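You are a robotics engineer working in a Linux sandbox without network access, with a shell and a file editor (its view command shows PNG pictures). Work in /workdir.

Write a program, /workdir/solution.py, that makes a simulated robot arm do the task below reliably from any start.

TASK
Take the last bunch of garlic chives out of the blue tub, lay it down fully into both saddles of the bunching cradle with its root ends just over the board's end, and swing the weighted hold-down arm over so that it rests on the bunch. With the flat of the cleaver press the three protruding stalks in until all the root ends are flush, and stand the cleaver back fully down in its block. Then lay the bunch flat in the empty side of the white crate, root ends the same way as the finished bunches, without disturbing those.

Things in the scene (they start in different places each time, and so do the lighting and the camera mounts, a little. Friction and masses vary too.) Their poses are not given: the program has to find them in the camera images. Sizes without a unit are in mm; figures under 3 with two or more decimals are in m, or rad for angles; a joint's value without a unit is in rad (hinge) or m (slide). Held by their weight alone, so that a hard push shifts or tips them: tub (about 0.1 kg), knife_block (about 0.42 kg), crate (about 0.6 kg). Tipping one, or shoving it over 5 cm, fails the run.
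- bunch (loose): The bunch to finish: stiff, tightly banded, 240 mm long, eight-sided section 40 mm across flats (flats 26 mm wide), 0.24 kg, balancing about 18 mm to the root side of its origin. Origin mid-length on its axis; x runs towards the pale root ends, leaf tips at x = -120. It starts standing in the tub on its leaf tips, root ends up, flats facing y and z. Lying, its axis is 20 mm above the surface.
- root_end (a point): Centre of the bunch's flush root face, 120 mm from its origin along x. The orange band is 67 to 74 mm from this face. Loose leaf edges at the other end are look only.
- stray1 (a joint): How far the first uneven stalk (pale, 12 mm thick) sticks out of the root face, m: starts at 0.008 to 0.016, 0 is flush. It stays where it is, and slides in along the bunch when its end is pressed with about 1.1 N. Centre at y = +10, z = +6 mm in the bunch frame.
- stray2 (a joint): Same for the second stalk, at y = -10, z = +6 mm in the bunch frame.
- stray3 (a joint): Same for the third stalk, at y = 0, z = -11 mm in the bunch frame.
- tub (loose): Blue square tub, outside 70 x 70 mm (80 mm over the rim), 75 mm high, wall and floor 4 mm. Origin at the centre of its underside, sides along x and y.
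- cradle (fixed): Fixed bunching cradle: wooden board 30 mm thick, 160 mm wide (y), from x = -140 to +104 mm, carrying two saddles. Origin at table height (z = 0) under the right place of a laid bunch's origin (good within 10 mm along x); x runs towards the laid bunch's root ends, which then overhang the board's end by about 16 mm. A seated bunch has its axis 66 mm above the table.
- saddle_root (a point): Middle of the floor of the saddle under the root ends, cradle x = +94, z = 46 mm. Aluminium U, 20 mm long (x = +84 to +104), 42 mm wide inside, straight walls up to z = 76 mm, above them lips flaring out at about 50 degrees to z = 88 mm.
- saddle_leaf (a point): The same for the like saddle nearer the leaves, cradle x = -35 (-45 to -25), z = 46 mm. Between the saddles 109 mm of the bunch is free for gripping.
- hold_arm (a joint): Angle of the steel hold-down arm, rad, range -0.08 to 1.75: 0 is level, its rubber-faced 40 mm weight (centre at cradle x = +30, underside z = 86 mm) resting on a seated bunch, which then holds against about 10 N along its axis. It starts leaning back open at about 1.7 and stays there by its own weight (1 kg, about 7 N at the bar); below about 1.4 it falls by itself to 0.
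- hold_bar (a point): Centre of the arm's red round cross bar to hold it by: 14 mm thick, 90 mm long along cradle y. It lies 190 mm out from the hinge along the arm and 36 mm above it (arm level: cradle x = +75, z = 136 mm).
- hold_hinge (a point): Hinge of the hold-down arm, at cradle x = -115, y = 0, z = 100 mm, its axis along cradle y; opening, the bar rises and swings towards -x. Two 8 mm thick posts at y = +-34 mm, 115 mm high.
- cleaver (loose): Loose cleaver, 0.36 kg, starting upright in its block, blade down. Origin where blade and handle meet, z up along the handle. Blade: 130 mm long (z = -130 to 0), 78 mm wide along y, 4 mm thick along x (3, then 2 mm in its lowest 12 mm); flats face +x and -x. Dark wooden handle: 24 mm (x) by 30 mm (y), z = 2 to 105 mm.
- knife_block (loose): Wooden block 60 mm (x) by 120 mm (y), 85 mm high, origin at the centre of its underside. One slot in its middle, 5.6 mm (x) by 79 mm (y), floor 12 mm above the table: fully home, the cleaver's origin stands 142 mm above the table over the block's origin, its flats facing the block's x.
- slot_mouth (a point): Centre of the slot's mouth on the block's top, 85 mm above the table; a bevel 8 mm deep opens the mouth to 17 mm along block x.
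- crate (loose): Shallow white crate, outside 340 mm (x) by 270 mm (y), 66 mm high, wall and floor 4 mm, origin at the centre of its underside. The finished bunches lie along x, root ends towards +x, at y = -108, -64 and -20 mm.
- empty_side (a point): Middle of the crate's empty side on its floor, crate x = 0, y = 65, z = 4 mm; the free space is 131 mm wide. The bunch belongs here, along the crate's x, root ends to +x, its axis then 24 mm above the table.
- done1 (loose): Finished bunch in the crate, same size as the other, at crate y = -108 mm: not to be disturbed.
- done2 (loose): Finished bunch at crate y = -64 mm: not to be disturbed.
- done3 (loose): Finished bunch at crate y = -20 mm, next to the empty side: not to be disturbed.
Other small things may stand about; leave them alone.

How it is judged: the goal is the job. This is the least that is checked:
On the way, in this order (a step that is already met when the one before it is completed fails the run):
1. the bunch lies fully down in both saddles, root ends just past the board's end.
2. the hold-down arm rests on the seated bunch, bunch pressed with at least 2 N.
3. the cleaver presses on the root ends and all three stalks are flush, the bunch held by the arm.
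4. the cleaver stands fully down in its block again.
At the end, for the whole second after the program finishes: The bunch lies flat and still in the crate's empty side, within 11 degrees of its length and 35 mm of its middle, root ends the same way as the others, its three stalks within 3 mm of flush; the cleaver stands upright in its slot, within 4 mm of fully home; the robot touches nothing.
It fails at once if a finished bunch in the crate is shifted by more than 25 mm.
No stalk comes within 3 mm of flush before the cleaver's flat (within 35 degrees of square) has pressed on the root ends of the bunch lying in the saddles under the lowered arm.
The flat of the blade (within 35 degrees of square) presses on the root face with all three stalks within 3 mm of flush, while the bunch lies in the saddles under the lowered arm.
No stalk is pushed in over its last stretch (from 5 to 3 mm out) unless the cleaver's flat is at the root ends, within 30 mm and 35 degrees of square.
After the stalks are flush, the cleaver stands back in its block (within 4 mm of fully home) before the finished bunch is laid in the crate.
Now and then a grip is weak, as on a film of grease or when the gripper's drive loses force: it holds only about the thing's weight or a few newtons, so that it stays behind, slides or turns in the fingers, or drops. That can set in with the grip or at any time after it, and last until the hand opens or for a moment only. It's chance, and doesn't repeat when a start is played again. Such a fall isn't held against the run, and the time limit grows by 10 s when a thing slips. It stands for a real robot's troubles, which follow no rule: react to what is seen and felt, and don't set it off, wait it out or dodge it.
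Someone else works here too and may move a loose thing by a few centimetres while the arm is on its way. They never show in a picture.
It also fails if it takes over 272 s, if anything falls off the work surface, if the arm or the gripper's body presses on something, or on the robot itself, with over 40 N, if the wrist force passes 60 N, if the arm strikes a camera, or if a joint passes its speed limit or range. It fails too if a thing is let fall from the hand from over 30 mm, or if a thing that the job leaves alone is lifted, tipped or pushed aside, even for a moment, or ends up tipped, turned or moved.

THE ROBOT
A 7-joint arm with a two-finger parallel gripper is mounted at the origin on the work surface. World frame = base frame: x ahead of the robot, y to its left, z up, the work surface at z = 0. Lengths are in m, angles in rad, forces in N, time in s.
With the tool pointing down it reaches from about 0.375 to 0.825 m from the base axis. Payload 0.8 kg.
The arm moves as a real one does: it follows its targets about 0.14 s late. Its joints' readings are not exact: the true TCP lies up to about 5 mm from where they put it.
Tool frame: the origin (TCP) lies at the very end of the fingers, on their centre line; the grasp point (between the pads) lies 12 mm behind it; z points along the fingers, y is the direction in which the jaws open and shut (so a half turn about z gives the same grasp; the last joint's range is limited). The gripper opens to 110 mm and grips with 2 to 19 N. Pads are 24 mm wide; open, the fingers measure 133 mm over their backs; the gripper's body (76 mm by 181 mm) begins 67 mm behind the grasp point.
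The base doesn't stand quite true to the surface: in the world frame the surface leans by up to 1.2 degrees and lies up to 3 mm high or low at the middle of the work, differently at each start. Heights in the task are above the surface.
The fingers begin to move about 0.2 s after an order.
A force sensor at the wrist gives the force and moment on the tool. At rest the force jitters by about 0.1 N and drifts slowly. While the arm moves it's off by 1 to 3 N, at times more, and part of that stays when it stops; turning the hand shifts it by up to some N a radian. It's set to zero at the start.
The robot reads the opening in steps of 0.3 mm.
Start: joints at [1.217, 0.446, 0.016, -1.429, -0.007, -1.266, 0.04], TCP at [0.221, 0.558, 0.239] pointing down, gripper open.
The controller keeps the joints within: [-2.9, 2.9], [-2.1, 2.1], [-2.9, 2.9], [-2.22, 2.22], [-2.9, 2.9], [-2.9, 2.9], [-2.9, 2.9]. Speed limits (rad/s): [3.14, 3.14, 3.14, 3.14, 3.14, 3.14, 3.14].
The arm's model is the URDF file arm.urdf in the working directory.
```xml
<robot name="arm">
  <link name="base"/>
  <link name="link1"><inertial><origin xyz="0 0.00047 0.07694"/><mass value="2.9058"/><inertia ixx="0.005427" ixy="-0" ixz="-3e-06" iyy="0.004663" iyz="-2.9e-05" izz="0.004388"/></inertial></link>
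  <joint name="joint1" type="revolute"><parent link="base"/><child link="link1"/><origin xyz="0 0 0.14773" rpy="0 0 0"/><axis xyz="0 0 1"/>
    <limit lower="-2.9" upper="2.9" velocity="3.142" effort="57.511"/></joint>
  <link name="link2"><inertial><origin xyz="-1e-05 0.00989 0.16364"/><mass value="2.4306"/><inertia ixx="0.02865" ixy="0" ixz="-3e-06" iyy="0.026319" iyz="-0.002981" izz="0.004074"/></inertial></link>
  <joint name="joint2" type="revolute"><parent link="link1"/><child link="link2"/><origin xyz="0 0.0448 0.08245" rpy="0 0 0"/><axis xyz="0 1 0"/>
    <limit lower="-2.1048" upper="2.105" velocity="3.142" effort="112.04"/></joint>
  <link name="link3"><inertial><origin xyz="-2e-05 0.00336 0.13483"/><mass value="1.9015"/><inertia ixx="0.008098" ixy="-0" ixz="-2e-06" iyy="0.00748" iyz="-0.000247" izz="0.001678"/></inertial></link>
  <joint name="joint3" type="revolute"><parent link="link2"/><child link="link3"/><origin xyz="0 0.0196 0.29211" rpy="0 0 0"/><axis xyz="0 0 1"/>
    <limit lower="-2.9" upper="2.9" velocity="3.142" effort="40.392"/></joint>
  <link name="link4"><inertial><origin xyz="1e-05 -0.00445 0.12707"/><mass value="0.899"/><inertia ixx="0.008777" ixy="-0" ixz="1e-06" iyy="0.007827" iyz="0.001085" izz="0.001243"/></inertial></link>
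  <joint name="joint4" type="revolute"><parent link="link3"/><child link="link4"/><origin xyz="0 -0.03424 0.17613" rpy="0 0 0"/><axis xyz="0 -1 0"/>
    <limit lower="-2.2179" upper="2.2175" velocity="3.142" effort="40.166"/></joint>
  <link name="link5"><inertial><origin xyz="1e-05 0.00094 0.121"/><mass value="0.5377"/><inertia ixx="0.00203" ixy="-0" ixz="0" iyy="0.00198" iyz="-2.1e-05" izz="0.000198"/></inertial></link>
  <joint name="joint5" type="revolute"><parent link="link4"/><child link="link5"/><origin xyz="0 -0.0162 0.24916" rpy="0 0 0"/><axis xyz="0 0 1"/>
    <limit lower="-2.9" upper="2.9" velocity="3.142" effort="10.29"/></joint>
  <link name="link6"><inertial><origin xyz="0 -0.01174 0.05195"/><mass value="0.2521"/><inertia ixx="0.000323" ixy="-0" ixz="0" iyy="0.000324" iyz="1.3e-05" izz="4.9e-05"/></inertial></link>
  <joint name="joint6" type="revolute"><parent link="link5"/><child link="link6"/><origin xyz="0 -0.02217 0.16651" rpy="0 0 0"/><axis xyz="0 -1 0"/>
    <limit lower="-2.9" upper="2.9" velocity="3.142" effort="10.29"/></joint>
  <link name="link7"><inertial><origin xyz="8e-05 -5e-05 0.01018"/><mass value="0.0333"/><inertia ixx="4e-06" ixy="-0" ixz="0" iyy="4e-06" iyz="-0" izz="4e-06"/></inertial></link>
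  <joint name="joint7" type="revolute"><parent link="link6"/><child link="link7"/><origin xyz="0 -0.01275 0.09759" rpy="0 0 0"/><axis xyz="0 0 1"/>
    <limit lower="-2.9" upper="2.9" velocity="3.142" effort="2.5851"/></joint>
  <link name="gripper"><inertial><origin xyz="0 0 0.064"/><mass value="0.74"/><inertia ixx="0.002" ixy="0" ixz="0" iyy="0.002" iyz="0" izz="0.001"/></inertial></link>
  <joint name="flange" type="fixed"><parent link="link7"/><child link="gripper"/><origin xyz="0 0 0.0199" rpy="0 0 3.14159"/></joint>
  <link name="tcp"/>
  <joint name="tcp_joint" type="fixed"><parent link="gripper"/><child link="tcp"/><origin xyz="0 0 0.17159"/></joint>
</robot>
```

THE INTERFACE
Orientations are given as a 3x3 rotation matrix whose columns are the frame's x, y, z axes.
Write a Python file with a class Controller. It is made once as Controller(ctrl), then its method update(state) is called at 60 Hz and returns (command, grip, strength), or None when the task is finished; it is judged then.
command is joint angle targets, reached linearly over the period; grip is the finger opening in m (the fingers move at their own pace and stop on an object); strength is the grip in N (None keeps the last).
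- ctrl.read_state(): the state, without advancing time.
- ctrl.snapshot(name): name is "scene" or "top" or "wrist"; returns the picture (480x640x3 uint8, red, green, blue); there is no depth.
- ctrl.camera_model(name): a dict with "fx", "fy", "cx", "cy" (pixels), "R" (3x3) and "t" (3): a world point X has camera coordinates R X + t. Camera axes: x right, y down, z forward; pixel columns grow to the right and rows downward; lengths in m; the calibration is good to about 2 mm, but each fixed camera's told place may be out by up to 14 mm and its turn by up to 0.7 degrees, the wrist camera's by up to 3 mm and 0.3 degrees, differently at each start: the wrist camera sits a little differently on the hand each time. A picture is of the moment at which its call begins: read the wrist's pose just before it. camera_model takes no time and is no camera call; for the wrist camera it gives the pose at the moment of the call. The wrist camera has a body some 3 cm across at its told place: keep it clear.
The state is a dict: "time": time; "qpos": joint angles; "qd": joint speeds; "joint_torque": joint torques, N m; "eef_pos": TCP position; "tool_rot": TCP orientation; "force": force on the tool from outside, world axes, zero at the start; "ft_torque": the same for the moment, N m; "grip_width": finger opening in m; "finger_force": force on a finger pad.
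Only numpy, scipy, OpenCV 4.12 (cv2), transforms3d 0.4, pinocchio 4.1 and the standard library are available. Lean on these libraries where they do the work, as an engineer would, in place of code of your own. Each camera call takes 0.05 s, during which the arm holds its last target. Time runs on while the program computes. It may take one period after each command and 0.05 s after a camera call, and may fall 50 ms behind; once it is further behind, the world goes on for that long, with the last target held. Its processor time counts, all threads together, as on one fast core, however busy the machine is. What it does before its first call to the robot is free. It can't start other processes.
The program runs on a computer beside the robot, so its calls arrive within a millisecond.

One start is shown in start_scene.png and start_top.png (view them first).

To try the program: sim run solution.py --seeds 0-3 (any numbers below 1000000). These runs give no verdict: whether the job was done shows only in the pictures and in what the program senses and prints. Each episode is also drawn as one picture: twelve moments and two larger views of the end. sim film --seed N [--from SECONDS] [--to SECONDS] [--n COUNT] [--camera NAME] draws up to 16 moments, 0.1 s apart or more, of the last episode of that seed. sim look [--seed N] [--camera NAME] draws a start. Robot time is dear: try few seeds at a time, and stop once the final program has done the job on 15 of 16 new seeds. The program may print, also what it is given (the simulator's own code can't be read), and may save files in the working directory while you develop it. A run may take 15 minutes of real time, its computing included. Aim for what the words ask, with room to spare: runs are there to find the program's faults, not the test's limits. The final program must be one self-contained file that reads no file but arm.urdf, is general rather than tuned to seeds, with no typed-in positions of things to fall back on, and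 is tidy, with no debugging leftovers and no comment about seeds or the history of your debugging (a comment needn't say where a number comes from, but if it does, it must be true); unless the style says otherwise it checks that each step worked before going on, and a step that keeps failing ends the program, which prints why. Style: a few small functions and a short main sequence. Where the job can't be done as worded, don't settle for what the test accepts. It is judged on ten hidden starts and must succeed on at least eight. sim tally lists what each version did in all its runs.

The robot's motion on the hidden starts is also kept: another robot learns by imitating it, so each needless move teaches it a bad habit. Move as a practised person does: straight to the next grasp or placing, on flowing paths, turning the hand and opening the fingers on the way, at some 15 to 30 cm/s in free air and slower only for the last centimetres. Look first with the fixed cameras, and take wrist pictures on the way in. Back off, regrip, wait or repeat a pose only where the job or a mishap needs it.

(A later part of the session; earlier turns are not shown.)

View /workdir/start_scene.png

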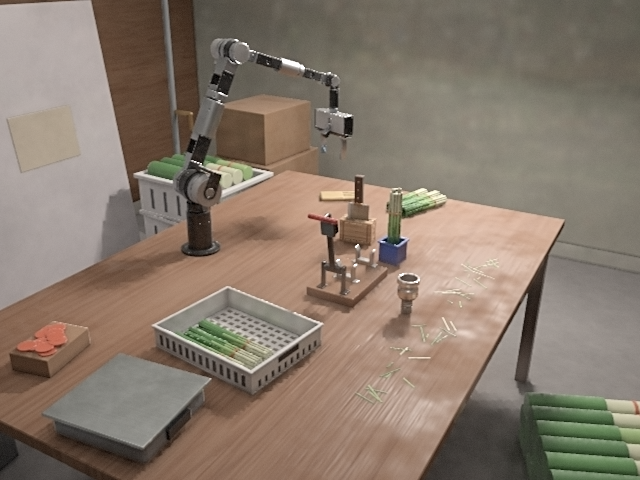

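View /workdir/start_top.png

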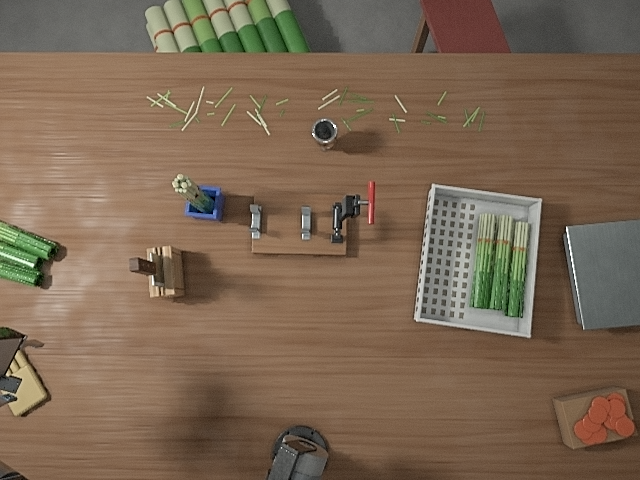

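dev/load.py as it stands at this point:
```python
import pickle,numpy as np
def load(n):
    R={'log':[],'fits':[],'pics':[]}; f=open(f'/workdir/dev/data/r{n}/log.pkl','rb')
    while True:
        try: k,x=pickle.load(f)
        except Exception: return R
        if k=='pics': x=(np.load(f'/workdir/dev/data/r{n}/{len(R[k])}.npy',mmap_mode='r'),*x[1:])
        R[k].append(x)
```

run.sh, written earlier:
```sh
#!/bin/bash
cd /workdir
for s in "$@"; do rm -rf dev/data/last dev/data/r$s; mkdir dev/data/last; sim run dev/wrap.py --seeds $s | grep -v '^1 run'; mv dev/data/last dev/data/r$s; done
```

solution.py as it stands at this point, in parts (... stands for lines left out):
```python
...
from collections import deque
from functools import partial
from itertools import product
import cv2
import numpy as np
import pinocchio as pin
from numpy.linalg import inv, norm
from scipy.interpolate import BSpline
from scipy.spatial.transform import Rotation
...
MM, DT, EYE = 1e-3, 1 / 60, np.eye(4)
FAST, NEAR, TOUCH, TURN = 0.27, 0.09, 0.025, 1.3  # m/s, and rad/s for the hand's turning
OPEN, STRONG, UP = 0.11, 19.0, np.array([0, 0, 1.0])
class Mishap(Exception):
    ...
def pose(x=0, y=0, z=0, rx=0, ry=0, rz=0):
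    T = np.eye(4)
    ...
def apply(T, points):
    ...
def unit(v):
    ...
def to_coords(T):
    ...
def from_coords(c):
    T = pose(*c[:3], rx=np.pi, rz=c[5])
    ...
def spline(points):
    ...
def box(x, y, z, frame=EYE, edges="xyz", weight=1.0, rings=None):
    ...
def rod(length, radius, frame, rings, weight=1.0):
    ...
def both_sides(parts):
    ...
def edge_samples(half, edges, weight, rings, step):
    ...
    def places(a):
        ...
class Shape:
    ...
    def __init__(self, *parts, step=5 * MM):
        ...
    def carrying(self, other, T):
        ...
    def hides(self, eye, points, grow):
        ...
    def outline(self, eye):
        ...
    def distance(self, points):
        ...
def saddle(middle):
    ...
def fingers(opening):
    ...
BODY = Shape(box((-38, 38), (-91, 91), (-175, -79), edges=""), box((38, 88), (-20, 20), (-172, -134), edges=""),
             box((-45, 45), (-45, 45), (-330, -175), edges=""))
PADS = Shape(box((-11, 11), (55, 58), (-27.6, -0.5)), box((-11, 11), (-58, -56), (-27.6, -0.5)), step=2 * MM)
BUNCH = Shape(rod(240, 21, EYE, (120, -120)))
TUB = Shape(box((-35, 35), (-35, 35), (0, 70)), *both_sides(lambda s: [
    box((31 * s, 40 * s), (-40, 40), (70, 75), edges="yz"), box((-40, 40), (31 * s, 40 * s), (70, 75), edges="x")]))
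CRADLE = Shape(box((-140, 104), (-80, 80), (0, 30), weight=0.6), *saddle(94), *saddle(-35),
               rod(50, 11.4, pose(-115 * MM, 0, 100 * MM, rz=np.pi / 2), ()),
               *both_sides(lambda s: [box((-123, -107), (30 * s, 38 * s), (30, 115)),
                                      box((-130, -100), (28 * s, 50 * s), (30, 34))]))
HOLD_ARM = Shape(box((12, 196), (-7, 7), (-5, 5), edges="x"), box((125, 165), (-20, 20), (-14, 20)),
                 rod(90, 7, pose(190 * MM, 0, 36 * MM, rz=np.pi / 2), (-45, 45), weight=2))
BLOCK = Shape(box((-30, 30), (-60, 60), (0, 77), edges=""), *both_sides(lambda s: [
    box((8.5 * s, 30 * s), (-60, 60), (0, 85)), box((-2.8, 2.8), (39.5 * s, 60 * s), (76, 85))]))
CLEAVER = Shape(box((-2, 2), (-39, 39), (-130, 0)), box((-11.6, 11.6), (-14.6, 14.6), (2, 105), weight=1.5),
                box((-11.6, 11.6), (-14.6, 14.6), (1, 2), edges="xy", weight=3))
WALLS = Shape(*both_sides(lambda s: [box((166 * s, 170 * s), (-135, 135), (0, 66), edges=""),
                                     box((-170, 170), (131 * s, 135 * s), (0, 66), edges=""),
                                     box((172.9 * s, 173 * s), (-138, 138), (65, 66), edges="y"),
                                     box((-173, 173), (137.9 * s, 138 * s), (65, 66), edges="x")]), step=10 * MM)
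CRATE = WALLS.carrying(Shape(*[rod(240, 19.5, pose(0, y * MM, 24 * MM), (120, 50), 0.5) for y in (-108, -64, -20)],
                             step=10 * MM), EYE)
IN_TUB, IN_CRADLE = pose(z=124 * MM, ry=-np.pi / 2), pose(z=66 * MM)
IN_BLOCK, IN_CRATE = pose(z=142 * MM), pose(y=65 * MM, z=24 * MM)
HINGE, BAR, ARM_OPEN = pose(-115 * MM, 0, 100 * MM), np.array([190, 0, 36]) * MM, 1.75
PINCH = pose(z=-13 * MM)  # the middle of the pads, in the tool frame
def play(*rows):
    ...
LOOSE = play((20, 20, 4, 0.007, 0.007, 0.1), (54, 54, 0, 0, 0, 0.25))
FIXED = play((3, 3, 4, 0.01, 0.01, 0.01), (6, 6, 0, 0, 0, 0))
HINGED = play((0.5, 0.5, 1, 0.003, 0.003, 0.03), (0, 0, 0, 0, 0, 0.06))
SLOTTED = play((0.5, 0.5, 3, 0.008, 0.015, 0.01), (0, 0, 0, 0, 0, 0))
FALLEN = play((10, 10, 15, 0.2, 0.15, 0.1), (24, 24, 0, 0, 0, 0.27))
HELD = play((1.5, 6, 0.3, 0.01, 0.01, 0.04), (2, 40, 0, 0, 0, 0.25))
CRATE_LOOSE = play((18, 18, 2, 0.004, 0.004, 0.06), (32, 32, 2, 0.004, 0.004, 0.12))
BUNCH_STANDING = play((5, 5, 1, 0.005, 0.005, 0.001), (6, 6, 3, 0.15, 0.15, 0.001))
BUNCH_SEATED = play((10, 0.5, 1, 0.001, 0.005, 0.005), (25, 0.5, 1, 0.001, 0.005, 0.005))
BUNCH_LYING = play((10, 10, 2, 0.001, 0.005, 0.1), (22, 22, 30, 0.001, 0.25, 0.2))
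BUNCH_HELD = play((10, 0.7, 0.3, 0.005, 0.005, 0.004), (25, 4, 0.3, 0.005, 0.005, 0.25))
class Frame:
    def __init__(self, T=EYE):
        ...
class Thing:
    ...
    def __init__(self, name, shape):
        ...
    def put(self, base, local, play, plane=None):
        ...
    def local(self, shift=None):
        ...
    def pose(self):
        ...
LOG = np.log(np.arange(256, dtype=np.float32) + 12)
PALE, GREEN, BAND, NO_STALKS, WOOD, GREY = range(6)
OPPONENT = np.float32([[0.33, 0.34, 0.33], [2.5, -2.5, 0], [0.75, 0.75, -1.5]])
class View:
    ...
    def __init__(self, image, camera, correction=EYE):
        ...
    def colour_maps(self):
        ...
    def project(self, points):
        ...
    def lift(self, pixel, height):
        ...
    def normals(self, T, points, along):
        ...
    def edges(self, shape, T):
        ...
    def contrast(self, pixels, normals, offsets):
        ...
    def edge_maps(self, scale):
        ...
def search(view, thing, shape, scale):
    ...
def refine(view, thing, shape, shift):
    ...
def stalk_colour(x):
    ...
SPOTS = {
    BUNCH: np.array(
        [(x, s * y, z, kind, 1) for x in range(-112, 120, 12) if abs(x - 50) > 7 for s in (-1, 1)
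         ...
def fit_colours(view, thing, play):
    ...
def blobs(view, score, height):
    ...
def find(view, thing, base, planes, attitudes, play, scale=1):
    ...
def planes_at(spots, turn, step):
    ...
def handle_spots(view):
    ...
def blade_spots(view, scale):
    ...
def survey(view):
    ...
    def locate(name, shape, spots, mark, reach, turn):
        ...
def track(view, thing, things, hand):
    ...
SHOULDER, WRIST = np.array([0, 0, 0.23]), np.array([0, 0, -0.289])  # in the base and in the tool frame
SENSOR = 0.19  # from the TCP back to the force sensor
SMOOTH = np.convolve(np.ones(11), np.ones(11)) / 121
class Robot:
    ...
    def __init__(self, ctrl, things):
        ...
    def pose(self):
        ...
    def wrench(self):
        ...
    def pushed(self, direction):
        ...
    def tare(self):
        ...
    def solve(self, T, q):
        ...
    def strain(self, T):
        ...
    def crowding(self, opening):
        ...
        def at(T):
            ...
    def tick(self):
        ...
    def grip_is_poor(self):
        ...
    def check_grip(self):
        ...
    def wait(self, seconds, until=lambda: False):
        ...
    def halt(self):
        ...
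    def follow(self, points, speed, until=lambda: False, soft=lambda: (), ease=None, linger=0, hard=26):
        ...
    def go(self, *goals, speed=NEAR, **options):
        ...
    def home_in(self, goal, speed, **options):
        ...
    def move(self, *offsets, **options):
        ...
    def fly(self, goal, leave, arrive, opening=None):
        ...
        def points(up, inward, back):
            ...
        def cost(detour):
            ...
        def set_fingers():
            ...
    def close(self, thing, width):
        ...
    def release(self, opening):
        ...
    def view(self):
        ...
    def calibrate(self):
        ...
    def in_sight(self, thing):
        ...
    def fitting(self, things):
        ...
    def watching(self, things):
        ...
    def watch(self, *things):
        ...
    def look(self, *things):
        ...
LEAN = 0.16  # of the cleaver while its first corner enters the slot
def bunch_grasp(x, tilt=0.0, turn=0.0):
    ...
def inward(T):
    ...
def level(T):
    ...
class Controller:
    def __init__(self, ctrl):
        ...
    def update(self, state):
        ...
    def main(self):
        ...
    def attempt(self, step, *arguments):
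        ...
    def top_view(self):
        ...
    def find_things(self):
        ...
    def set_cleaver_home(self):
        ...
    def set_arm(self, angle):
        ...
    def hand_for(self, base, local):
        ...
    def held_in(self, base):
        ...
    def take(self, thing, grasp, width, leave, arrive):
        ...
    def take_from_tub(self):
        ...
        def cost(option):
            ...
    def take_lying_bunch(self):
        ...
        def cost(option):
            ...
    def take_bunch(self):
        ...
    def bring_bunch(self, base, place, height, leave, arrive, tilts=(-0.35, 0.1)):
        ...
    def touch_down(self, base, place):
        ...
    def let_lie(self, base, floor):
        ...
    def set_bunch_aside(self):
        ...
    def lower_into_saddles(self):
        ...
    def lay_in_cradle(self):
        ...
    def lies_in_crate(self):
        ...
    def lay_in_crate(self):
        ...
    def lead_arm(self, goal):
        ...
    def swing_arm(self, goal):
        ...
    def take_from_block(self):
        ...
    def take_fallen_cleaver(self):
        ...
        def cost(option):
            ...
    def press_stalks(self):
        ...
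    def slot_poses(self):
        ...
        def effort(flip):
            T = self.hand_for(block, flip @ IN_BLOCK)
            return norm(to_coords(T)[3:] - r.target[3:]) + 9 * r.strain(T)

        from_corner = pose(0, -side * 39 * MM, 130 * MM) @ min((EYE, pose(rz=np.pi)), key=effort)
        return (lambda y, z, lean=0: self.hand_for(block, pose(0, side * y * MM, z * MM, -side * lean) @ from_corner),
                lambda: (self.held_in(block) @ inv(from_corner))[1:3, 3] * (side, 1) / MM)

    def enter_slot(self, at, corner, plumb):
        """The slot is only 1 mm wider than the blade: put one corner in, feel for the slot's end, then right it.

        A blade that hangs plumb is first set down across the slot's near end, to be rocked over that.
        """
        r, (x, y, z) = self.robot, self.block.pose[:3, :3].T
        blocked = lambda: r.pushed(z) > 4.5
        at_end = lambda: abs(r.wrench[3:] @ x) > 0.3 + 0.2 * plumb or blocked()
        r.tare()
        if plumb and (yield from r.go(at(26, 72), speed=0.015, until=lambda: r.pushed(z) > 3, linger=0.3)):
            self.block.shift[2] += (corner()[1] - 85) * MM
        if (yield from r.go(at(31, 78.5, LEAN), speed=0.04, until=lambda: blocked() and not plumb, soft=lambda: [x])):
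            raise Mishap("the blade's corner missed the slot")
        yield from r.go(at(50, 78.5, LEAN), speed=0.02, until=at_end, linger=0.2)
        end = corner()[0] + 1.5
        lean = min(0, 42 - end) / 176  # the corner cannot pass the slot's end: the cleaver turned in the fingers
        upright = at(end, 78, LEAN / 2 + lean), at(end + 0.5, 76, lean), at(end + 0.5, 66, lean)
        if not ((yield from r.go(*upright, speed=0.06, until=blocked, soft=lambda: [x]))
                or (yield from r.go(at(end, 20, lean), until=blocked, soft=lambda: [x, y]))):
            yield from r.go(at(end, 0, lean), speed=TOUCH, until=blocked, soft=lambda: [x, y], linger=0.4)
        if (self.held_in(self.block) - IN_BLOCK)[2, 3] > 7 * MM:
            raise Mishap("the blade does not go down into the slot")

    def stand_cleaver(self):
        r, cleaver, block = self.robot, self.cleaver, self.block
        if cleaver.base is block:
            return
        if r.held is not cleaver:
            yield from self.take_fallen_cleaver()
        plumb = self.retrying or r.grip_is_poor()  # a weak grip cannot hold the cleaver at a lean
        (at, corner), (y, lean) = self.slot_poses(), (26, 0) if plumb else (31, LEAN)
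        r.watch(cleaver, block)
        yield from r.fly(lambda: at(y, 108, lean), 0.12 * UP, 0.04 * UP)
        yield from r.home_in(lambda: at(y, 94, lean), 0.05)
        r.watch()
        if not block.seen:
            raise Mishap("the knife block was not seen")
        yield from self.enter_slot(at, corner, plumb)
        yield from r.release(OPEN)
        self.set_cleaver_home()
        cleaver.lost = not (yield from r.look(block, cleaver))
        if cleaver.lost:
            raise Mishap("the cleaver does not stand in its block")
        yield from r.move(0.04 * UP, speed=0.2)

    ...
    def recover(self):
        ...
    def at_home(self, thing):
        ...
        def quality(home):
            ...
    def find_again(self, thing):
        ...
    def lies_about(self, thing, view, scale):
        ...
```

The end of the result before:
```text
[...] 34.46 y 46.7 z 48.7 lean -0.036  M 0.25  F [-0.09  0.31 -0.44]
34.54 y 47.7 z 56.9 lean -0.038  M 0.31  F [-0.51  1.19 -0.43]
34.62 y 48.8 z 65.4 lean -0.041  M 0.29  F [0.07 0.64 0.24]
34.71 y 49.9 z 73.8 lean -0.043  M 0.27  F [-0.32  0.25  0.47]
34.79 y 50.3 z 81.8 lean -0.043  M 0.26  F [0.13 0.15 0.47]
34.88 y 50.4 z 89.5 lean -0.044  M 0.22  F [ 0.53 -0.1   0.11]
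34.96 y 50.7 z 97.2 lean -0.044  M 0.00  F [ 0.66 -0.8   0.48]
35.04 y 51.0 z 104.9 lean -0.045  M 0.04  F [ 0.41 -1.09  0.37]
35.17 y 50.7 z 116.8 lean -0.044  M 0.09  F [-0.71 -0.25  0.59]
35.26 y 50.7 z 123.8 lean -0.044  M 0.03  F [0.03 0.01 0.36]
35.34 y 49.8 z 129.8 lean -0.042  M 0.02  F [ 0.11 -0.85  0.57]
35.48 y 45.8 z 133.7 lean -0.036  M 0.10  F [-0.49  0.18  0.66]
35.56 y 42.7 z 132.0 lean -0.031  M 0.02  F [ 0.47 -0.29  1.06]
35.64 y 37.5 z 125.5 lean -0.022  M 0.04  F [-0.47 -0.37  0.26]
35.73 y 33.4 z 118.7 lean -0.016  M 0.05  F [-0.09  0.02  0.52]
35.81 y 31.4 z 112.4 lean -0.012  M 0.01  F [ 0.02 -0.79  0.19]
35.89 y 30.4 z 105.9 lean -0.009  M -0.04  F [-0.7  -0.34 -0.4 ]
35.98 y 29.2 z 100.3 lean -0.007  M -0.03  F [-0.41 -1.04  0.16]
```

```bash
cd /workdir && cat > dev/t30.py <<'EOF'
import sys; sys.path[:0]=['/workdir','/workdir/dev']
import numpy as np,solution as S
from numpy.linalg import inv
from load import load
np.set_printoptions(suppress=True,linewidth=200,precision=2)
R=load(sys.argv[1]); L=[l for l in R['log'] if l['held']=='cleaver']
t0,t1=map(float,sys.argv[3:5])
fb=[f for f in R['fits'] if f['name']=='knife block' and f['t']<t0][-1]; fc=[f for f in R['fits'] if f['name']=='cleaver' and f['t']<t0][-1]
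B=fb['pose']; side=np.sign(B[:3,1]@B[:3,3])
def cor(T):
    C=inv(B)@T@fc['local']
    c=max((S.apply(C,np.array([0,s*.039,-.13])) for s in(-1,1)),key=lambda p:p[1]*side)
    return c[0]*1e3,c[1]*side*1e3,c[2]*1e3,C[1,2]*side
for l in L[::int(sys.argv[2])]:
    st=l['st']
    if not t0<st['time']<t1: continue
    T=np.eye(4);T[:3,:3]=st['tool_rot'];T[:3,3]=st['eef_pos']
    w=np.r_[st['force'],st['ft_torque']]-l['zero']
    print('%.2f x %.1f y %.1f z %.1f lean %.3f | target x %.1f y %.1f z %.1f lean %.3f | M %.2f My %.2f F'%(st['time'],*cor(T),*cor(S.from_coords(l['target'])),w[3:]@B[:3,0]*side*-1,w[3:]@B[:3,1]),w[:3]@B[:3,:3]*(1,side,1))
EOF
python3 dev/t30.py 2005 3 25.6 28.3; python3 dev/an.py 2005 pics 24.5 36; sim film --seed 2005 --from 26.2 --to 28.2 --n 16 --camera wrist
```

View /workdir/m2.png

```text
25.61 x 1.9 y 31.9 z 111.6 lean 0.156 | target x -0.0 y 31.0 z 91.3 lean 0.159 | M 0.00 My 0.09 F [-0.59 -0.63 -0.89]
25.66 x 1.1 y 31.9 z 107.4 lean 0.157 | target x -0.0 y 31.0 z 89.3 lean 0.159 | M -0.04 My 0.08 F [-0.84 -0.56 -0.19]
25.71 x 0.4 y 31.8 z 103.6 lean 0.157 | target x -0.0 y 31.0 z 87.3 lean 0.159 | M -0.04 My 0.10 F [-0.74 -0.05 -0.33]
25.76 x -0.0 y 31.7 z 100.3 lean 0.158 | target x -0.0 y 31.0 z 85.3 lean 0.159 | M -0.04 My 0.10 F [-0.68 -0.03 -0.77]
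25.81 x -0.2 y 31.6 z 97.5 lean 0.158 | target x -0.0 y 31.0 z 83.3 lean 0.159 | M -0.04 My 0.10 F [-0.64  0.01 -0.31]
25.86 x -0.2 y 31.5 z 95.0 lean 0.159 | target x -0.0 y 31.0 z 81.3 lean 0.159 | M -0.04 My 0.09 F [-0.23 -0.04 -0.15]
25.91 x -0.1 y 31.5 z 92.7 lean 0.159 | target x -0.0 y 31.0 z 79.3 lean 0.159 | M -0.03 My 0.08 F [-0.45  0.17 -0.36]
25.96 x -0.1 y 31.4 z 90.6 lean 0.159 | target x -0.0 y 31.3 z 78.5 lean 0.159 | M -0.03 My 0.08 F [-0.4  -0.16 -0.08]
26.01 x -0.0 y 31.3 z 88.5 lean 0.159 | target x -0.0 y 32.3 z 78.5 lean 0.159 | M -0.03 My 0.09 F [-0.45 -0.02  0.09]
26.06 x 0.0 y 31.3 z 86.4 lean 0.159 | target x -0.0 y 33.3 z 78.5 lean 0.159 | M -0.03 My 0.08 F [-0.14  0.44  0.15]
26.11 x -0.0 y 31.2 z 84.4 lean 0.159 | target x -0.0 y 34.3 z 78.5 lean 0.159 | M -0.04 My 0.08 F [-0.32  0.51  0.28]
26.16 x -0.0 y 31.2 z 82.6 lean 0.159 | target x -0.0 y 35.3 z 78.5 lean 0.159 | M -0.03 My 0.09 F [-0.68  0.23 -0.05]
26.21 x -0.1 y 31.3 z 81.1 lean 0.159 | target x -0.0 y 36.3 z 78.5 lean 0.159 | M -0.03 My 0.09 F [-0.5  -0.1   0.07]
26.26 x -0.1 y 31.6 z 80.0 lean 0.160 | target x -0.0 y 37.3 z 78.5 lean 0.159 | M -0.02 My 0.08 F [-0.53 -0.1   0.08]
26.31 x -0.3 y 31.9 z 79.0 lean 0.160 | target x -0.0 y 38.3 z 78.5 lean 0.159 | M -0.05 My 0.07 F [-0.31  0.17 -0.02]
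26.36 x -0.8 y 31.9 z 78.0 lean 0.161 | target x -0.0 y 39.3 z 78.5 lean 0.159 | M -0.04 My 0.08 F [-0.2   0.04 -0.3 ]
26.41 x -1.3 y 31.9 z 77.0 lean 0.163 | target x -0.0 y 40.3 z 78.5 lean 0.159 | M -0.04 My 0.09 F [-0.43 -0.01 -0.27]
26.46 x -1.6 y 32.0 z 76.0 lean 0.164 | target x -0.0 y 41.3 z 78.5 lean 0.159 | M 0.00 My 0.11 F [-0.14 -0.3  -0.69]
26.51 x -1.5 y 32.8 z 75.8 lean 0.164 | target x -0.0 y 42.3 z 78.5 lean 0.159 | M -0.02 My 0.10 F [-0.44 -0.41 -0.38]
26.56 x -0.9 y 34.1 z 76.2 lean 0.163 | target x -0.0 y 43.3 z 78.5 lean 0.159 | M -0.04 My 0.08 F [-0.26 -0.65 -0.4 ]
26.61 x -0.3 y 35.5 z 76.8 lean 0.162 | target x -0.0 y 44.3 z 78.5 lean 0.159 | M -0.05 My 0.08 F [ 0.09 -0.16 -0.28]
26.66 x 0.3 y 36.9 z 77.3 lean 0.161 | target x -0.0 y 45.3 z 78.5 lean 0.159 | M -0.05 My 0.07 F [-0.44 -0.27 -0.61]
26.71 x 0.8 y 38.1 z 77.6 lean 0.161 | target x -0.0 y 46.3 z 78.5 lean 0.159 | M -0.05 My 0.09 F [-0.42 -0.46  0.02]
26.76 x 1.0 y 39.1 z 77.9 lean 0.161 | target x -0.0 y 47.3 z 78.5 lean 0.159 | M 0.00 My 0.18 F [-0.88 -0.59  0.14]
26.81 x 0.9 y 40.4 z 78.0 lean 0.160 | target x -0.0 y 48.3 z 78.5 lean 0.159 | M -0.02 My 0.16 F [-0.59 -0.37  0.05]
26.86 x 0.9 y 41.7 z 78.1 lean 0.160 | target x -0.0 y 49.3 z 78.5 lean 0.159 | M 0.08 My 0.11 F [-0.31 -0.5   0.07]
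26.91 x 1.0 y 42.3 z 78.1 lean 0.161 | target x -0.0 y 50.0 z 78.5 lean 0.159 | M 0.27 My 0.06 F [-0.54 -1.08  0.19]
26.96 x 1.0 y 43.3 z 78.1 lean 0.161 | target x -0.0 y 50.0 z 78.5 lean 0.159 | M 0.29 My 0.06 F [-0.09 -0.95  0.49]
27.01 x 1.0 y 44.5 z 78.2 lean 0.161 | target x -0.0 y 50.0 z 78.5 lean 0.159 | M 0.29 My 0.05 F [-0.16 -1.12  0.12]
27.06 x 1.0 y 45.8 z 78.3 lean 0.161 | target x -0.0 y 50.0 z 78.5 lean 0.159 | M 0.28 My 0.02 F [ 0.05 -1.19  0.18]
27.11 x 0.8 y 46.9 z 78.3 lean 0.160 | target x -0.0 y 50.0 z 78.5 lean 0.159 | M 0.27 My 0.01 F [-0.04 -1.01  0.07]
27.16 x 0.7 y 47.9 z 78.3 lean 0.160 | target x -0.0 y 49.8 z 78.3 lean 0.143 | M 0.27 My 0.01 F [ 0.02 -1.13  0.43]
27.21 x 0.5 y 48.7 z 78.4 lean 0.160 | target x -0.0 y 49.7 z 78.1 lean 0.126 | M 0.27 My 0.01 F [-0.15 -1.19  0.17]
27.26 x 0.3 y 49.3 z 78.4 lean 0.159 | target x -0.0 y 49.6 z 77.9 lean 0.110 | M 0.26 My -0.00 F [ 0.29 -0.95  0.07]
27.31 x -0.0 y 49.5 z 78.4 lean 0.159 | target x -0.0 y 49.4 z 77.8 lean 0.093 | M 0.33 My 0.04 F [-0.07 -1.5   0.2 ]
27.36 x 0.2 y 51.5 z 78.3 lean 0.155 | target x -0.0 y 49.3 z 77.7 lean 0.077 | M 0.28 My 0.19 F [-0.62 -0.45  0.56]
27.41 x 0.5 y 53.8 z 78.1 lean 0.147 | target x -0.0 y 49.2 z 77.5 lean 0.060 | M 0.23 My 0.06 F [-0.51 -0.27  0.68]
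27.46 x 0.2 y 54.3 z 77.7 lean 0.138 | target x -0.0 y 49.1 z 77.4 lean 0.043 | M 0.25 My 0.04 F [-0.62 -0.31  0.37]
27.51 x -0.2 y 54.0 z 77.4 lean 0.126 | target x -0.0 y 49.0 z 77.3 lean 0.027 | M 0.09 My 0.08 F [-0.69  0.63 -0.01]
27.56 x -0.4 y 53.8 z 77.4 lean 0.112 | target x -0.0 y 49.0 z 77.0 lean 0.010 | M -0.01 My 0.09 F [-0.47  0.23  0.17]
27.61 x -0.4 y 53.5 z 77.5 lean 0.097 | target x -0.0 y 49.1 z 76.5 lean -0.007 | M 0.03 My 0.09 F [0.01 0.24 0.3 ]
27.66 x -0.3 y 53.3 z 77.6 lean 0.081 | target x -0.0 y 49.2 z 75.2 lean -0.021 | M 0.06 My 0.08 F [ 0.81 -0.65  0.72]
27.71 x -0.2 y 53.1 z 77.7 lean 0.065 | target x -0.0 y 49.2 z 73.0 lean -0.031 | M 0.09 My 0.09 F [ 0.2  -0.32  0.54]
27.76 x -0.1 y 52.9 z 77.6 lean 0.048 | target x -0.0 y 49.3 z 70.3 lean -0.036 | M 0.11 My 0.09 F [-0.11  0.3   0.71]
27.81 x -0.0 y 52.8 z 77.5 lean 0.032 | target x -0.0 y 49.3 z 67.3 lean -0.038 | M 0.11 My 0.11 F [-0.22  0.06  3.29]
27.86 x 0.1 y 54.0 z 78.4 lean 0.014 | target x 0.1 y 53.6 z 80.8 lean 0.020 | M 0.14 My 0.21 F [-0.98  0.99  5.83]
27.91 x 0.2 y 53.7 z 79.3 lean 0.003 | target x 0.1 y 53.6 z 84.9 lean 0.020 | M -0.08 My 0.09 F [-0.79  0.57  3.28]
27.96 x -1.0 y 52.8 z 79.2 lean 0.006 | target x 0.1 y 53.6 z 89.2 lean 0.020 | M 0.33 My -0.17 F [ 0.49 -0.43  2.68]
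28.01 x -3.1 y 52.7 z 78.9 lean 0.011 | target x 0.1 y 53.6 z 93.6 lean 0.020 | M 0.26 My 0.08 F [-0.64 -0.22  1.42]
28.06 x -3.5 y 53.1 z 78.8 lean 0.015 | target x 0.1 y 53.6 z 98.1 lean 0.020 | M 0.17 My -0.11 F [ 0.09 -0.16  0.09]
28.11 x -3.3 y 53.0 z 79.3 lean 0.018 | target x 0.1 y 53.6 z 102.5 lean 0.020 | M 0.11 My 0.00 F [-0.17 -0.15 -0.62]
28.16 x -3.2 y 52.6 z 80.9 lean 0.020 | target x 0.1 y 53.6 z 107.0 lean 0.020 | M 0.16 My 0.10 F [-0.61 -0.6   0.24]
28.21 x -2.6 y 52.5 z 83.0 lean 0.022 | target x 0.1 y 53.6 z 111.5 lean 0.020 | M 0.13 My 0.09 F [-0.2  -0.74  0.34]
28.26 x -2.0 y 52.4 z 85.5 lean 0.024 | target x 0.1 y 53.7 z 116.0 lean 0.020 | M 0.12 My 0.09 F [ 0.2  -0.15  0.11]
picture: /workdir/pics/part_12_2005.png
```

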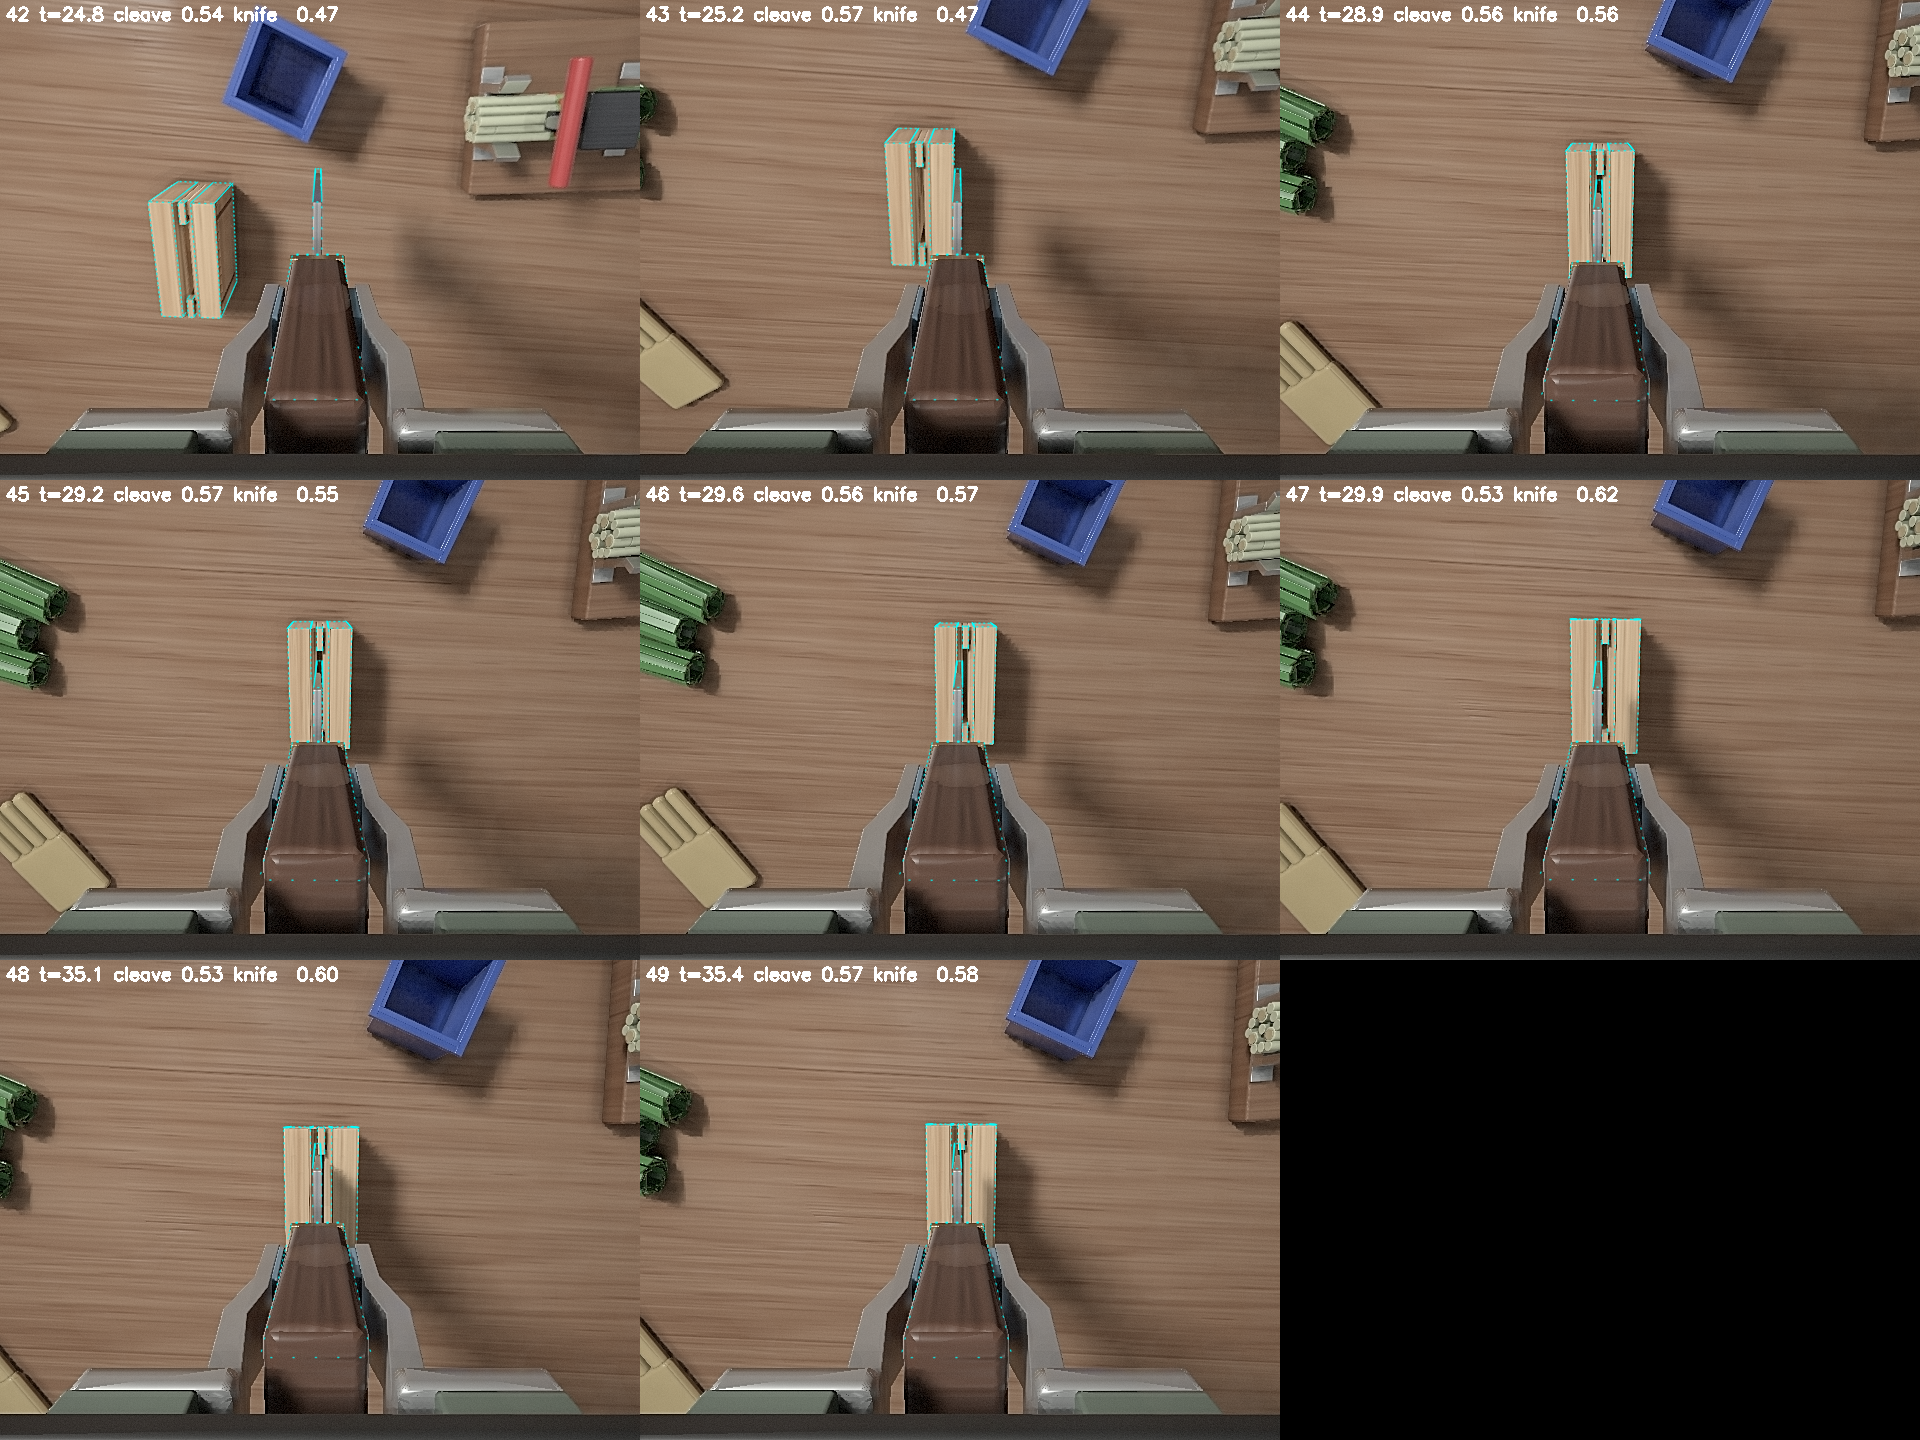

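```bash
cd /workdir && python3 - <<'EOF'
s=open('solution.py').read()
old=s[s.index("    def enter_slot("):s.index("    def stand_cleaver(")]
new='''    def feel_for_slot_end(self, at, corner, farthest):
        """Slide the blade's corner along the slot until the moment rises; a slick grip lets it turn unfelt."""
        r, (x, y, z), moments = self.robot, self.block.pose[:3, :3].T, []

        def at_end():
            moments.append(-r.wrench[3:] @ x * np.sign(y @ r.pose[:3, 3]))
            return moments[-1] > min(moments) + 0.3 or corner()[0] > farthest or r.pushed(z) > 4.5

        yield from r.go(at(farthest + 15, 78.5, LEAN), speed=0.02, until=at_end)

    def enter_slot(self, at, corner, plumb):
        """The slot is only 1 mm wider than the blade: put one corner in, keep it against the end, right the blade.

        A blade that hangs plumb is first set down across the slot's near end, to be rocked over that.
        """
        r, (x, y, z) = self.robot, self.block.pose[:3, :3].T
        blocked = lambda: r.pushed(z) > (12 if 19 < corner()[1] < 68 else 4.5)  # the slot rubs as it squares the blade
        r.tare()
        if plumb and (yield from r.go(at(26, 72), speed=0.015, until=lambda: r.pushed(z) > 3, linger=0.3)):
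            self.block.shift[2] += (corner()[1] - 85) * MM
        if (yield from r.go(at(31, 78.5, LEAN), speed=0.04, until=lambda: blocked() and not plumb, soft=lambda: [x])):
            raise Mishap("the blade's corner missed the slot")
        yield from self.feel_for_slot_end(at, corner, 54 if plumb else 48)
        end = corner()[0] + 3
        lean = (42 - end) / 176  # brings the fingers over the slot, however the cleaver has turned in them
        upright = at(end, 78, (LEAN + lean) / 2), at(end + 2, 76, lean), at(end, 66, lean)
        if not ((yield from r.go(*upright, speed=0.06, until=blocked, soft=lambda: [x]))
                or (yield from r.go(at(end, 20, lean), until=blocked, soft=lambda: [x, y]))):
            yield from r.go(at(end, 0, lean), speed=TOUCH, until=blocked, soft=lambda: [x, y], linger=0.4)
        if (self.held_in(self.block) - IN_BLOCK)[2, 3] > 7 * MM:
            raise Mishap("the blade does not go down into the slot")

'''
open('solution.py','w').write(s.replace(old,new))
EOF
awk 'length>120' solution.py
echo '{"faults":[[3,4.8,60,7,true]],"stop":33}' > dev/cfg.json; dev/run.sh 2005; python3 dev/an.py 2005 fits 24.5 42 | grep -E 'knife|cleaver'; python3 dev/t30.py 2005 3 26.5 29.8
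```

```text
seed 2005: ran (34.31 s, 0.84 s of it while the program computed)
  peaks (forces smoothed over 0.04 s; joint_speed as a share of its limit): {'wrist_N': 20.35, 'joint_speed': 0.6}
  printed:
    [23.9] FAULT 3 7
seed 2005 drawn, picture: /workdir/pics/film_68_2005.png
24.5 p41 knife bl q=0.47 [427.1 369.8   0.2  -0.1  -0.3  94.4] [-0.7 -1.4  2.4  0.3 -0.1  0.7]
24.8 p42 cleaver  q=0.51 [514.7 249.2 273.5   3.4  -0.5  96. ] [-0.9  2.2  0.1 -0.3 -0.1 -2.6]
24.9 p42 knife bl q=0.46 [427.7 369.3  -0.4  -0.   -0.2  94.1] [-0.1 -1.9  1.8  0.2 -0.   0.4]
25.2 p43 cleaver  q=0.53 [462.6 334.5 278.6   7.4  -0.6  94.8] [-0.7  2.6  0.1 -0.2 -0.1 -2.2]
25.3 p43 knife bl q=0.47 [429.  368.9  -1.1  -0.1  -0.2  93.9] [ 1.2 -2.3  1.2  0.2 -0.   0.2]
28.9 p44 knife bl q=0.50 [430.5 368.3   0.2  -0.2  -0.1  94.1] [ 2.7 -2.9  2.4  0.1 -0.2  0.4]
28.9 p44 cleaver  q=0.54 [429.4 367.7 140.6  -0.5  -0.2  94. ] [-0.1  0.1 -1.5 -0.3 -0.  -0.1]
26.52 x -1.4 y 32.8 z 75.8 lean 0.164 | target x 0.0 y 42.3 z 78.5 lean 0.159 | M -0.02 My 0.11 F [-0.25 -0.31 -0.09]
26.57 x -0.9 y 34.0 z 76.2 lean 0.163 | target x -0.0 y 43.3 z 78.5 lean 0.159 | M -0.03 My 0.08 F [-0.26 -0.61 -0.59]
26.62 x -0.2 y 35.5 z 76.8 lean 0.162 | target x 0.0 y 44.3 z 78.5 lean 0.159 | M -0.04 My 0.08 F [-0.28 -0.22 -0.39]
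26.68 x 0.4 y 36.9 z 77.3 lean 0.161 | target x 0.0 y 45.3 z 78.5 lean 0.159 | M -0.04 My 0.08 F [-0.43 -0.25 -0.25]
26.73 x 0.9 y 38.1 z 77.6 lean 0.161 | target x -0.0 y 46.3 z 78.5 lean 0.159 | M -0.04 My 0.08 F [-0.34 -0.14  0.14]
26.77 x 1.1 y 39.1 z 77.9 lean 0.161 | target x 0.0 y 47.3 z 78.5 lean 0.159 | M 0.01 My 0.18 F [-0.8  -0.45  0.32]
26.82 x 1.0 y 40.4 z 78.0 lean 0.160 | target x -0.0 y 48.3 z 78.5 lean 0.159 | M -0.01 My 0.14 F [-0.41 -0.35  0.24]
26.88 x 1.0 y 41.7 z 78.1 lean 0.160 | target x 0.0 y 49.3 z 78.5 lean 0.159 | M -0.03 My 0.10 F [-0.14 -0.17  0.02]
26.93 x 0.9 y 43.0 z 78.2 lean 0.160 | target x -0.0 y 50.3 z 78.5 lean 0.159 | M -0.03 My 0.09 F [-0.62 -0.01  0.21]
26.98 x 0.8 y 43.7 z 78.3 lean 0.161 | target x -0.0 y 51.3 z 78.5 lean 0.159 | M 0.29 My 0.07 F [-0.33 -1.03  0.29]
27.02 x 0.8 y 44.5 z 78.2 lean 0.161 | target x 0.6 y 44.5 z 78.0 lean 0.140 | M 0.31 My 0.08 F [-0.37 -1.21  0.5 ]
27.07 x 0.8 y 45.1 z 78.1 lean 0.161 | target x 0.5 y 45.2 z 77.9 lean 0.119 | M 0.28 My 0.05 F [-0.09 -0.71  0.29]
27.12 x 0.7 y 45.1 z 78.1 lean 0.161 | target x 0.3 y 45.8 z 77.7 lean 0.098 | M 0.30 My 0.01 F [-0.07 -1.18  0.22]
27.18 x 0.7 y 46.0 z 78.1 lean 0.159 | target x 0.2 y 46.4 z 77.5 lean 0.078 | M 0.32 My 0.15 F [-0.58 -1.39  0.63]
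27.23 x 1.2 y 47.5 z 77.9 lean 0.154 | target x 0.1 y 47.0 z 77.4 lean 0.057 | M 0.23 My 0.26 F [-0.61 -0.42  0.57]
27.27 x 1.1 y 48.4 z 77.4 lean 0.147 | target x 0.0 y 47.5 z 77.1 lean 0.037 | M 0.24 My 0.13 F [ 0.15 -0.28  0.19]
27.32 x 0.9 y 48.5 z 77.1 lean 0.135 | target x -0.0 y 47.9 z 76.8 lean 0.018 | M 0.24 My 0.04 F [ 0.01 -0.03  1.08]
27.38 x 0.8 y 48.5 z 77.0 lean 0.121 | target x -0.0 y 48.2 z 76.0 lean 0.001 | M 0.23 My 0.07 F [-0.52 -0.28  0.62]
27.43 x 0.7 y 48.7 z 77.0 lean 0.104 | target x -0.0 y 48.2 z 74.4 lean -0.012 | M 0.26 My 0.07 F [-0.78  0.14  0.37]
27.48 x 0.7 y 48.9 z 77.1 lean 0.085 | target x -0.0 y 47.9 z 72.2 lean -0.021 | M 0.29 My 0.08 F [-0.27 -0.49 -0.25]
27.52 x 0.7 y 49.2 z 77.1 lean 0.066 | target x -0.0 y 47.5 z 69.6 lean -0.026 | M 0.33 My 0.09 F [-0.2   0.22  0.34]
27.57 x 0.7 y 49.4 z 76.8 lean 0.048 | target x -0.0 y 47.0 z 66.8 lean -0.027 | M 0.37 My 0.09 F [ 0.56 -0.66  1.14]
27.62 x 0.7 y 49.5 z 76.4 lean 0.030 | target x 0.0 y 46.8 z 63.0 lean -0.028 | M 0.37 My 0.10 F [ 0.37 -1.12  0.82]
27.68 x 0.6 y 49.6 z 75.6 lean 0.014 | target x -0.0 y 46.8 z 58.5 lean -0.028 | M 0.34 My 0.18 F [-0.27 -1.39  1.31]
27.73 x 0.5 y 49.6 z 74.4 lean 0.001 | target x 0.0 y 46.8 z 54.0 lean -0.028 | M 0.30 My 0.19 F [-0.07  0.11  0.85]
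27.77 x 0.3 y 49.6 z 72.7 lean -0.009 | target x 0.0 y 46.8 z 49.5 lean -0.028 | M 0.25 My 0.24 F [-0.31  0.25  0.68]
27.82 x 0.2 y 49.5 z 70.4 lean -0.017 | target x 0.0 y 46.8 z 45.0 lean -0.028 | M 0.25 My 0.23 F [-1.06 -0.49  0.63]
27.88 x -0.1 y 49.4 z 67.5 lean -0.022 | target x 0.0 y 46.8 z 40.5 lean -0.028 | M 0.19 My 0.33 F [-1.53  0.2   0.59]
27.93 x -0.2 y 49.3 z 64.0 lean -0.025 | target x 0.0 y 46.8 z 36.0 lean -0.028 | M 0.08 My 0.28 F [-1.36  0.14 -0.54]
27.98 x -0.2 y 49.3 z 60.9 lean -0.028 | target x -0.0 y 46.8 z 31.5 lean -0.028 | M 0.04 My 0.25 F [-1.05  0.68 -0.23]
28.02 x -0.2 y 49.3 z 58.0 lean -0.031 | target x -0.0 y 46.8 z 27.0 lean -0.028 | M 0.09 My 0.26 F [-0.86  0.4   1.16]
28.07 x -0.2 y 49.4 z 54.3 lean -0.032 | target x 0.0 y 46.8 z 22.5 lean -0.028 | M 0.12 My 0.26 F [-0.76 -0.14  1.24]
28.12 x -0.2 y 49.3 z 49.9 lean -0.032 | target x 0.0 y 46.8 z 19.6 lean -0.028 | M 0.13 My 0.20 F [-0.54 -0.44  1.37]
28.18 x -0.3 y 49.0 z 45.1 lean -0.032 | target x 0.0 y 46.8 z 18.3 lean -0.028 | M 0.24 My 0.11 F [-0.5  -0.78  2.76]
28.23 x -0.3 y 48.7 z 40.3 lean -0.031 | target x 0.0 y 46.8 z 17.1 lean -0.028 | M 0.36 My 0.07 F [ 0.18 -2.18  3.65]
28.27 x -0.5 y 48.3 z 35.5 lean -0.030 | target x 0.0 y 46.8 z 15.8 lean -0.028 | M 0.40 My 0.07 F [ 0.3  -1.78  3.05]
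28.32 x -0.6 y 48.0 z 30.9 lean -0.030 | target x -0.0 y 46.8 z 14.6 lean -0.028 | M 0.39 My 0.05 F [-0.59 -1.63  2.92]
28.38 x -0.9 y 47.6 z 26.6 lean -0.029 | target x 0.0 y 46.8 z 13.3 lean -0.028 | M 0.38 My 0.04 F [-0.33 -1.11  1.52]
28.43 x -1.2 y 47.3 z 23.1 lean -0.028 | target x 0.0 y 46.8 z 12.1 lean -0.028 | M 0.38 My 0.05 F [-0.78 -0.83  1.12]
28.48 x -1.4 y 47.1 z 20.3 lean -0.028 | target x 0.0 y 46.8 z 10.8 lean -0.028 | M 0.40 My 0.01 F [-0.29 -1.45  1.61]
28.52 x -1.4 y 47.1 z 18.3 lean -0.028 | target x -0.0 y 46.8 z 9.6 lean -0.028 | M 0.40 My 0.01 F [-0.04 -1.69  1.79]
28.57 x -1.4 y 47.1 z 16.8 lean -0.028 | target x -0.0 y 46.8 z 8.3 lean -0.028 | M 0.79 My 0.03 F [-0.21 -3.47  7.21]
```

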